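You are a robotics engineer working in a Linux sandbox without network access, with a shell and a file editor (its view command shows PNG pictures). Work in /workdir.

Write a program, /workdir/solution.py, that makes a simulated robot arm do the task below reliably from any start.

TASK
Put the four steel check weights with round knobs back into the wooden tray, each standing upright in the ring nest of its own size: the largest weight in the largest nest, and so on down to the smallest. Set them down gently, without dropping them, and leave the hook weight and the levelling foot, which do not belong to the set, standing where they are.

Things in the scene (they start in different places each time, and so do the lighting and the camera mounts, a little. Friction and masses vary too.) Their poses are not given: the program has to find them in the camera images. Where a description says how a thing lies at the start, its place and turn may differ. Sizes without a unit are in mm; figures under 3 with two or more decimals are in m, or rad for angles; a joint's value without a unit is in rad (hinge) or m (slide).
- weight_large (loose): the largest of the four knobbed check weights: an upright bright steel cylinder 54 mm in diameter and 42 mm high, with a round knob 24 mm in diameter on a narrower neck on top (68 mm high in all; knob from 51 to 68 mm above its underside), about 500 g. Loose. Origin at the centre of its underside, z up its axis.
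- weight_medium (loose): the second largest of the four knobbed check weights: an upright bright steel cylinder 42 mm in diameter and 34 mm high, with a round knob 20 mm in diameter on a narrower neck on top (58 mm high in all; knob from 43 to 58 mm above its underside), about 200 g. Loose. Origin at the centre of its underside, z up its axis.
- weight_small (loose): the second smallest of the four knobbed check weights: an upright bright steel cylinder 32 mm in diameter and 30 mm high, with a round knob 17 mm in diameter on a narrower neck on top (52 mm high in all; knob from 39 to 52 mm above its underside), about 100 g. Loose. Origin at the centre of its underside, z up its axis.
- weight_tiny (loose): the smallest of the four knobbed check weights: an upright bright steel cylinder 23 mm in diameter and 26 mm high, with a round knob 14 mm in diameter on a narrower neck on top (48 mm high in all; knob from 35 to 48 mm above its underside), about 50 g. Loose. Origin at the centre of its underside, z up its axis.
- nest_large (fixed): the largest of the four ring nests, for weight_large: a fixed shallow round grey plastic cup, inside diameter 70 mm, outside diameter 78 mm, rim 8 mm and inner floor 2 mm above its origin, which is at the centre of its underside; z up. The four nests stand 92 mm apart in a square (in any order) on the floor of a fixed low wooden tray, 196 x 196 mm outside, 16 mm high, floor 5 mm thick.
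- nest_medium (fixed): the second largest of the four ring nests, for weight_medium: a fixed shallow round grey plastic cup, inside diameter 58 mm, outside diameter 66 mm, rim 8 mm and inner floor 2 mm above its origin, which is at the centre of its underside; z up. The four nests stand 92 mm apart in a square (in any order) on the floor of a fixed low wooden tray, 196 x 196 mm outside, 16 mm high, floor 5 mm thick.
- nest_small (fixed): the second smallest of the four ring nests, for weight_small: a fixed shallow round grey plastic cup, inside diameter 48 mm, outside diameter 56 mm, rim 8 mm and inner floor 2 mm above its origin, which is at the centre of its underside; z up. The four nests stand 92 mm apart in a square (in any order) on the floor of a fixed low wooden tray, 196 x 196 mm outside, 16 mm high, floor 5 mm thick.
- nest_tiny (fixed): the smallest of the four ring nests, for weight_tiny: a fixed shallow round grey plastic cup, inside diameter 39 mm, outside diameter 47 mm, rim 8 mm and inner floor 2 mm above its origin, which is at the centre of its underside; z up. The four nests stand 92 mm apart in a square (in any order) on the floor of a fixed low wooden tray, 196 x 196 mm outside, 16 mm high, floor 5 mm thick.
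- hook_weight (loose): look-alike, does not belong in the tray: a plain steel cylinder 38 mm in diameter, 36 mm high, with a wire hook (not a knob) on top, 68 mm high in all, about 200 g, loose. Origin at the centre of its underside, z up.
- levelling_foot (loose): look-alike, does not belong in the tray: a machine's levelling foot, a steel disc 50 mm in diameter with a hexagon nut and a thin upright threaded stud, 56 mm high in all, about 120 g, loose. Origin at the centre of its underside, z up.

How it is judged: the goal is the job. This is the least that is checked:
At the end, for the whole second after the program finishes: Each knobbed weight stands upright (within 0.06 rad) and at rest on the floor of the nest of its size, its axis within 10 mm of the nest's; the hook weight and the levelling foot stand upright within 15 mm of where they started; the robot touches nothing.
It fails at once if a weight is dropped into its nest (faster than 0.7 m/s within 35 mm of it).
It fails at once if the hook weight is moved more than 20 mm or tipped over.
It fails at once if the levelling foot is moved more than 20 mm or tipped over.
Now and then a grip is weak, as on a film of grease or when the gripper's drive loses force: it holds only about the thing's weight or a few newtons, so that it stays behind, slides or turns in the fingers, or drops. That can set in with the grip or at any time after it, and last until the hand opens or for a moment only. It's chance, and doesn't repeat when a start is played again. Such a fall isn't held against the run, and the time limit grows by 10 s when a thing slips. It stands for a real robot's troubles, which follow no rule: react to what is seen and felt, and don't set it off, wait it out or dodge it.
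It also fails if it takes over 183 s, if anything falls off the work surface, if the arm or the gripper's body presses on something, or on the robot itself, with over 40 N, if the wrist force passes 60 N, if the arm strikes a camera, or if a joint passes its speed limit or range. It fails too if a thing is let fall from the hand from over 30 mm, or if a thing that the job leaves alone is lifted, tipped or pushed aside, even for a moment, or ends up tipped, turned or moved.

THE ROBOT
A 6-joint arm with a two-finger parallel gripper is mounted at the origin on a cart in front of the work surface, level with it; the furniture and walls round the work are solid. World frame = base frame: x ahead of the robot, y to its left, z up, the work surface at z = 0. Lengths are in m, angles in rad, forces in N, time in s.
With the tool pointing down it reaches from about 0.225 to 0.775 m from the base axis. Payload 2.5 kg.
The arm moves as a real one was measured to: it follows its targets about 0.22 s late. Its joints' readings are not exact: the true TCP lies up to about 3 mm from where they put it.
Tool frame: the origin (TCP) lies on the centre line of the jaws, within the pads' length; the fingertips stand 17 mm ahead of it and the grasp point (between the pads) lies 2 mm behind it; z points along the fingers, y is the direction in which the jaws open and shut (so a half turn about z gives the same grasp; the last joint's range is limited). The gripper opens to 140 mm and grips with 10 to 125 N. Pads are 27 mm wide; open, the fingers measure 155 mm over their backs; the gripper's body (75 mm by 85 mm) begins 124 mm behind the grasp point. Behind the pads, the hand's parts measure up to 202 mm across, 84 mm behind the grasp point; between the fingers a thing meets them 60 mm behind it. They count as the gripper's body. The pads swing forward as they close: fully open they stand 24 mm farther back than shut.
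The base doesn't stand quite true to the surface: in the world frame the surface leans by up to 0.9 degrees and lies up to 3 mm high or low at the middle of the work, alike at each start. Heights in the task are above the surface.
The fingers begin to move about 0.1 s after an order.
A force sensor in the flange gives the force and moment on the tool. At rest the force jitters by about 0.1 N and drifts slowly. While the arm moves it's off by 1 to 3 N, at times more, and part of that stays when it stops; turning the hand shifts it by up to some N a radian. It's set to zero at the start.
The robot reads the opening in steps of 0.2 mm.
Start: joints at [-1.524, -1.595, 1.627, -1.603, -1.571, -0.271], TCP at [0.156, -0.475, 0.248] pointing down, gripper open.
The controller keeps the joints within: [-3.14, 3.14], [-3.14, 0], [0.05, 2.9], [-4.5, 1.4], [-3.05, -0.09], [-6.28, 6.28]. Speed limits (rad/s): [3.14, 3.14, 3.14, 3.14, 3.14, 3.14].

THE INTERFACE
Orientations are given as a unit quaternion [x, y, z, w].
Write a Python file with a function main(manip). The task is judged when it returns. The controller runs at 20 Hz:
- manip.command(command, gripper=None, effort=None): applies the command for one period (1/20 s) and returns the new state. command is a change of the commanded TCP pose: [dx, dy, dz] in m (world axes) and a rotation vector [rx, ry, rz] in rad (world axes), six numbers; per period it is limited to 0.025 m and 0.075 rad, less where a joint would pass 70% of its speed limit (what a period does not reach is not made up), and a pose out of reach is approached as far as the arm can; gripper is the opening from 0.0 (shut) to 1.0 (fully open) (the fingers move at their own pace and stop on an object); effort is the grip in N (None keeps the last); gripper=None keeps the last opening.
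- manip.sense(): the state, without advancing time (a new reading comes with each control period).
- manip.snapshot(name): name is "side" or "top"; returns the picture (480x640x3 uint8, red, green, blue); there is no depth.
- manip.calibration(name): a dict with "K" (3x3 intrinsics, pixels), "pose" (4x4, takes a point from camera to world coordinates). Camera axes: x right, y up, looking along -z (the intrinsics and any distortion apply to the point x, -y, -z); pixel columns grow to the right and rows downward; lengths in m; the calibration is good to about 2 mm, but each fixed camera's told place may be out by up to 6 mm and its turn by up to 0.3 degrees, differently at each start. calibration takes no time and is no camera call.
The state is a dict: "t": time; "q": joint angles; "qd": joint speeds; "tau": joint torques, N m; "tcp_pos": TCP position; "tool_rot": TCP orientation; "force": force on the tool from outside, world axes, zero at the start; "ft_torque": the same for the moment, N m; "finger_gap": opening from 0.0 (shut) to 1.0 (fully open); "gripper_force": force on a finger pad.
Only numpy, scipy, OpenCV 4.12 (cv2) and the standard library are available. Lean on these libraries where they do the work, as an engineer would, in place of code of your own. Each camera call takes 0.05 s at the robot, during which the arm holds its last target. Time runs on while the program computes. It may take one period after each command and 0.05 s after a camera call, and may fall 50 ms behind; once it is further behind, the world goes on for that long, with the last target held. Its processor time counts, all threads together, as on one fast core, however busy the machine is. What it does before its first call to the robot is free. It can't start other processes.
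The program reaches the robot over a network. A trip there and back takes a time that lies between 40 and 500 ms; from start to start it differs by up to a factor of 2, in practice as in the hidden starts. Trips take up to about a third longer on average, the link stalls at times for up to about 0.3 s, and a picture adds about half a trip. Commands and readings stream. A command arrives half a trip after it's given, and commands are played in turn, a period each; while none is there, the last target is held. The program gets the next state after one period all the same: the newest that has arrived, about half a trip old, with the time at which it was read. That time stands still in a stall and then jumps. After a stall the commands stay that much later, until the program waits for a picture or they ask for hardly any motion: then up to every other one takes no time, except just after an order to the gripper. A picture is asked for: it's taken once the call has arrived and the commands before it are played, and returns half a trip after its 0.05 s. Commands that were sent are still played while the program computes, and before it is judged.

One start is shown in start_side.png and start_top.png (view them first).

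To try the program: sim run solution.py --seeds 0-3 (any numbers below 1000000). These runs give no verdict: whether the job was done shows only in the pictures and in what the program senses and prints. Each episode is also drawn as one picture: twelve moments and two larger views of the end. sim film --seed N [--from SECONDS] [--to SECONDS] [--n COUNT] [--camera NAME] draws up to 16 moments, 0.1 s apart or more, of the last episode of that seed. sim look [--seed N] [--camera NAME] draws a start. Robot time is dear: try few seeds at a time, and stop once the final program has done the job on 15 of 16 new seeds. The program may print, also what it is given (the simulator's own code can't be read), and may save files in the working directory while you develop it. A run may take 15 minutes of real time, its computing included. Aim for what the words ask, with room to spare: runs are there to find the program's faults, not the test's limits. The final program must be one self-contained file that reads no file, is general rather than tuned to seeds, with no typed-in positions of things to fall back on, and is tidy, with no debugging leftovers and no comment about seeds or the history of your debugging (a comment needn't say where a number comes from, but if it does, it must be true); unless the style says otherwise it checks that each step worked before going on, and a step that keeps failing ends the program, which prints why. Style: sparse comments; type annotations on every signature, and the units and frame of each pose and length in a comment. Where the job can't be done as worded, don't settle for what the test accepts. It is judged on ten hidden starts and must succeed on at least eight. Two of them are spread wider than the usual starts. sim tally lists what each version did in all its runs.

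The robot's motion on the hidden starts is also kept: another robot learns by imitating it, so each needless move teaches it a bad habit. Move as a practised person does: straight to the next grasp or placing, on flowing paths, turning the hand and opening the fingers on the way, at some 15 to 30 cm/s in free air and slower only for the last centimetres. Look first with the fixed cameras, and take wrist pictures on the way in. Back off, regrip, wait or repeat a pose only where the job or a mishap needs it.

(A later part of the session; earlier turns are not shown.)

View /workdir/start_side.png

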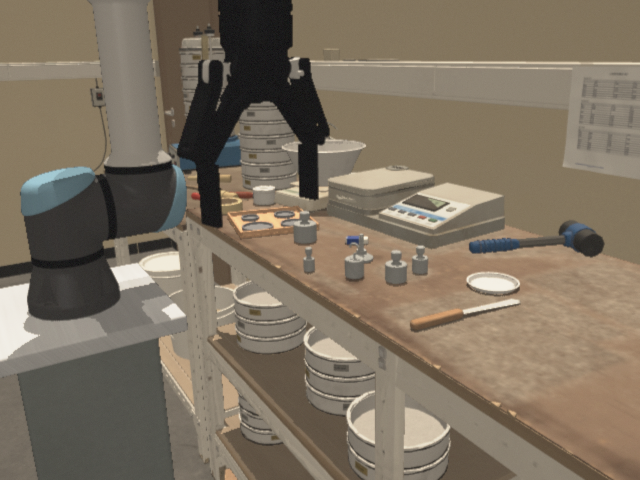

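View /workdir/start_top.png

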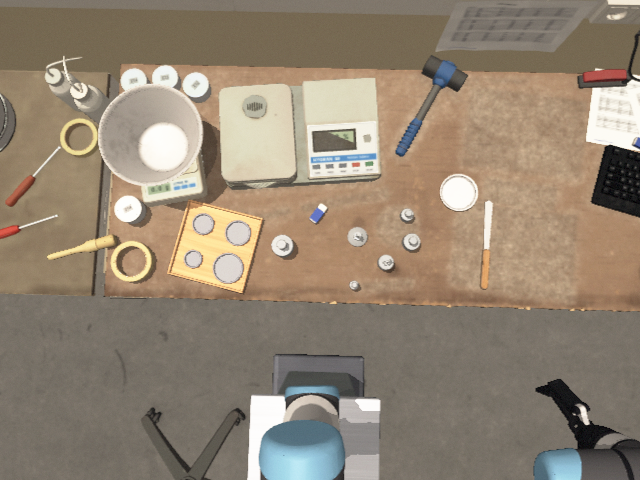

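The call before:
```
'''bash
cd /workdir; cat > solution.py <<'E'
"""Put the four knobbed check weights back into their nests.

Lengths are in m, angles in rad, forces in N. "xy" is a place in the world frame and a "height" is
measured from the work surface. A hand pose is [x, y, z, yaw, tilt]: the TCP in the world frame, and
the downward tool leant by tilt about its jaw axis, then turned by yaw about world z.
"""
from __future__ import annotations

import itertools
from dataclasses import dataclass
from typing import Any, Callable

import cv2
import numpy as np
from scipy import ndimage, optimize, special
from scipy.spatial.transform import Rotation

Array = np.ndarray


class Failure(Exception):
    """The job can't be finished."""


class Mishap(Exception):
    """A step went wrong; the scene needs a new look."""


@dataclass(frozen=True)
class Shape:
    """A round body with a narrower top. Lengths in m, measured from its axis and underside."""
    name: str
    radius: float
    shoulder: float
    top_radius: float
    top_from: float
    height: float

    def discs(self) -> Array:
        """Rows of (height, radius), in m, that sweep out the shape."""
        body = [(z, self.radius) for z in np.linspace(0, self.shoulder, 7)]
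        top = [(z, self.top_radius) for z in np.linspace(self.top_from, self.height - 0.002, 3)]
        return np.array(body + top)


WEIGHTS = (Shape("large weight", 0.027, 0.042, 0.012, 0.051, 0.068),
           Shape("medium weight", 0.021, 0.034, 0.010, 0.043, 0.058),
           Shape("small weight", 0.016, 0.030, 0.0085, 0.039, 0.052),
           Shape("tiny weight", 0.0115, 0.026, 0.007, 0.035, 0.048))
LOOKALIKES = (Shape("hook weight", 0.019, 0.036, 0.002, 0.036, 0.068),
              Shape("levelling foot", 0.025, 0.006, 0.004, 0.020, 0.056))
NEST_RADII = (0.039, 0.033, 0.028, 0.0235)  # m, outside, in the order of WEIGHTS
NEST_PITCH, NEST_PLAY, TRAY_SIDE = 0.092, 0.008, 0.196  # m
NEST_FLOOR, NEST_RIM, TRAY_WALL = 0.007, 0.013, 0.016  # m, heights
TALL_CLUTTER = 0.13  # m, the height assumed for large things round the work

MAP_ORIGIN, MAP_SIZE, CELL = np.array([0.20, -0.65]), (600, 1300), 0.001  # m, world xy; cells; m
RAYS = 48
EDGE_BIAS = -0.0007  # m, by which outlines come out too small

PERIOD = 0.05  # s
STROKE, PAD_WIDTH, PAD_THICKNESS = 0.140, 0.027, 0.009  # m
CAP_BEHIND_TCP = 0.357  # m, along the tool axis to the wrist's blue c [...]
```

View /workdir/pics/m0.png

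```text
0 0.28 0.01 21.6 0.377 m e 9 g46/15 c17 h 90 y  0,  0 | s e 6 g63/14 c21 h 85 y  0,  0 | t e 4 g17/14 c14 h113 y 45, 45 | l e 4 g129/17 c15 h112 y 45, 45
1 0.28 0.01 19.5 0.383 m e 8 g41/15 c17 h 89 y  0,  0 | s e 5 g19/14 c21 h 62 y-45,-45 | t e 5 g81/13 c49 h 62 y-45,-45 | l e 4 g26/17 c18 h 99 y-45,-45
2 0.34 0.01 19.1 0.385 s e 8 g45/14 c33 h 61 y  0,  0 | l e 4 g75/17 c36 h 61 y  0,  0 | m e 4 g22/15 c26 h 61 y  0,  0 | t e 4 g48/14 c42 h 60 y  0,  0
3 0.31 0.01 18.4 0.261 s e 9 g51/14 c15 h 61 y  0,  0 | m e 4 g48/15 c46 h 61 y  0,  0 | t e 5 g22/14 c33 h 60 y  0,  0 | l e 5 g62/17 c27 h 92 y  0,  0
4 0.29 0.01 17.9 0.378 t e 8 g37/14 c28 h 61 y  0,  0 | m e 5 g47/ 7 c48 h 62 y -7, -7 | l e 5 g40/17 c36 h 61 y -7, -7 | s e 5 g47/14 c15 h 62 y -7, -7
5 0.26 0.01 21.6 0.381 t e 9 g57/14 c17 h 90 y  0,  0 | m e 5 g19/15 c21 h 61 y -7, -7 | s e 5 g16/14 c19 h109 y  7,  7 | l e 5 g49/17 c17 h 78 y  7,  7
6 0.22 0.01 19.8 0.382 t e 8 g45/14 c14 h 98 y  0,  0 | s e 5 g110/14 c43 h 62 y  0,  0 | l e 4 g47/17 c34 h 61 y  0,  0 | m e 5 g70/15 c16 h 77 y  0,  0
7 0.26 0.01 19.9 0.384 l e 8 g27/17 c32 h 61 y  0,  0 | s e 4 g57/14 c45 h 61 y  0,  0 | t e 3 g17/14 c20 h113 y  0,  0 | m e 5 g62/15 c25 h 93 y  0,  0
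8 0.22 0.01 17.9 0.388 m e 8 g38/15 c34 h 61 y  0,  0 | s e 4 g42/14 c27 h 62 y  0,  0 | t e 3 g19/14 c21 h 61 y 52, 52 | l e 6 g45/17 c22 h 60 y 52, 52
9 0.26 0.01 21.4 0.381 s e 9 g34/14 c19 h 62 y  0,  0 | m e 5 g19/15 c24 h 61 y-14,-14 | l e 5 g47/17 c29 h 61 y-14,-14 | t e 4 g124/14 c29 h 61 y-14,-14
10 0.24 0.01 18.1 0.376 t e 8 g75/14 c23 h 95 y  0,  0 | l e 4 g37/17 c28 h 61 y  0,  0 | m e 5 g46/15 c46 h 61 y  0,  0 | s e 4 g73/14 c30 h 61 y  0,  0
11 0.37 0.01 19.7 0.373 m e 9 g47/15 c26 h 60 y  0,  0 | s e 4 g33/14 c20 h 61 y  0,  0 | l e 5 g50/17 c30 h 61 y  0,  0 | t e 4 g177/14 c20 h 62 y  0,  0
12 0.28 0.01 20.6 0.382 s e 8 g60/14 c27 h 62 y  0,  0 | l e 5 g17/17 c22 h 62 y  0,  0 | m e 4 g141/15 c28 h 61 y  0,  0 | t e 5 g87/14 c14 h 93 y  0,  0
13 0.24 0.01 20.4 0.286 t e 8 g48/14 c18 h 90 y  0,  0 | s e 4 g60/14 c54 h 62 y  0,  0 | l e 5 g19/17 c14 h 61 y 14, 14 | m e 4 g21/15 c21 h113 y 14, 14
14 0.32 0.01 19.6 0.378 l e 9 g27/17 c23 h 61 y  0,  0 | m e 4 g101/11 c63 h 62 y  0,  0 | s e 4 g47/14 c38 h 61 y  0,  0 | t e 5 g41/14 c17 h105 y  0,  0
15 0.23 0.01 19.3 0.381 l e 7 g63/17 c15 h 62 y  0,  0 | t e 5 g17/14 c28 h 62 y  0,  0 | m e 5 g128/ 7 c32 h 61 y 14, 14 | s e 4 g64/14 c38 h 61 y 14, 14
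16 0.23 0.01 17.4 0.376 l e 9 g55/ 9 c18 h 61 y  0,  0 | t e 4 g34/14 c45 h 61 y  0,  0 | s e 5 g54/14 c55 h 60 y  0,  0 | m e 4 g18/15 c18 h 61 y  0,  0
17 0.29 0.01 18.8 0.379 l e 9 g16/17 c18 h109 y  0,  0 | m e 5 g51/15 c22 h 62 y  0,  0 | s e 4 g31/14 c31 h 61 y  0,  0 | t e 4 g35/14 c16 h 85 y  0,  0
18 0.33 0.01 18.6 0.381 t e 8 g56/14 c23 h 61 y  0,  0 | l e 5 g24/11 c29 h 61 y  0,  0 | m e 4 g145/15 c59 h 62 y  0,  0 | s e 5 g37/14 c35 h 61 y  0,  0
19 0.31 0.01 19.6 0.385 l e 8 g17/17 c17 h 89 y  7,  7 | s e 3 g33/14 c41 h 62 y  7,  7 | m e 5 g47/15 c43 h 62 y  7,  7 | t e 5 g98/14 c15 h113 y  7,  7
20 0.36 0.01 20.8 0.200 m e10 g58/ 8 c33 h 61 y  0,  0 | l e 5 g25/17 c21 h 62 y  0,  0 | s e 4 g87/14 c40 h 61 y  0,  0 | t e 5 g45/14 c34 h 61 y  0,  0
21 0.26 0.01 20.9 0.386 t e 7 g24/14 c16 h 75 y  0,  0 | m e 5 g87/15 c77 h 62 y  0,  0 | l e 5 g63/17 c33 h 61 y  0,  0 | s e 5 g78/14 c20 h 95 y  0,  0
22 0.24 0.01 19.1 0.381 m e 9 g27/15 c12 h 94 y  0,  0 | t e 4 g58/14 c24 h 61 y  0,  0 | s e 5 g59/14 c55 h 61 y  0,  0 | l e 5 g45/17 c18 h 98 y  0,  0
23 0.32 0.01 19.4 0.382 t e 8 g51/14 c16 h 89 y  0,  0 | s e 5 g81/14 c53 h 61 y  0,  0 | l e 4 g46/17 c36 h 61 y  0,  0 | m e 4 g52/15 c14 h118 y  0,  0
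```

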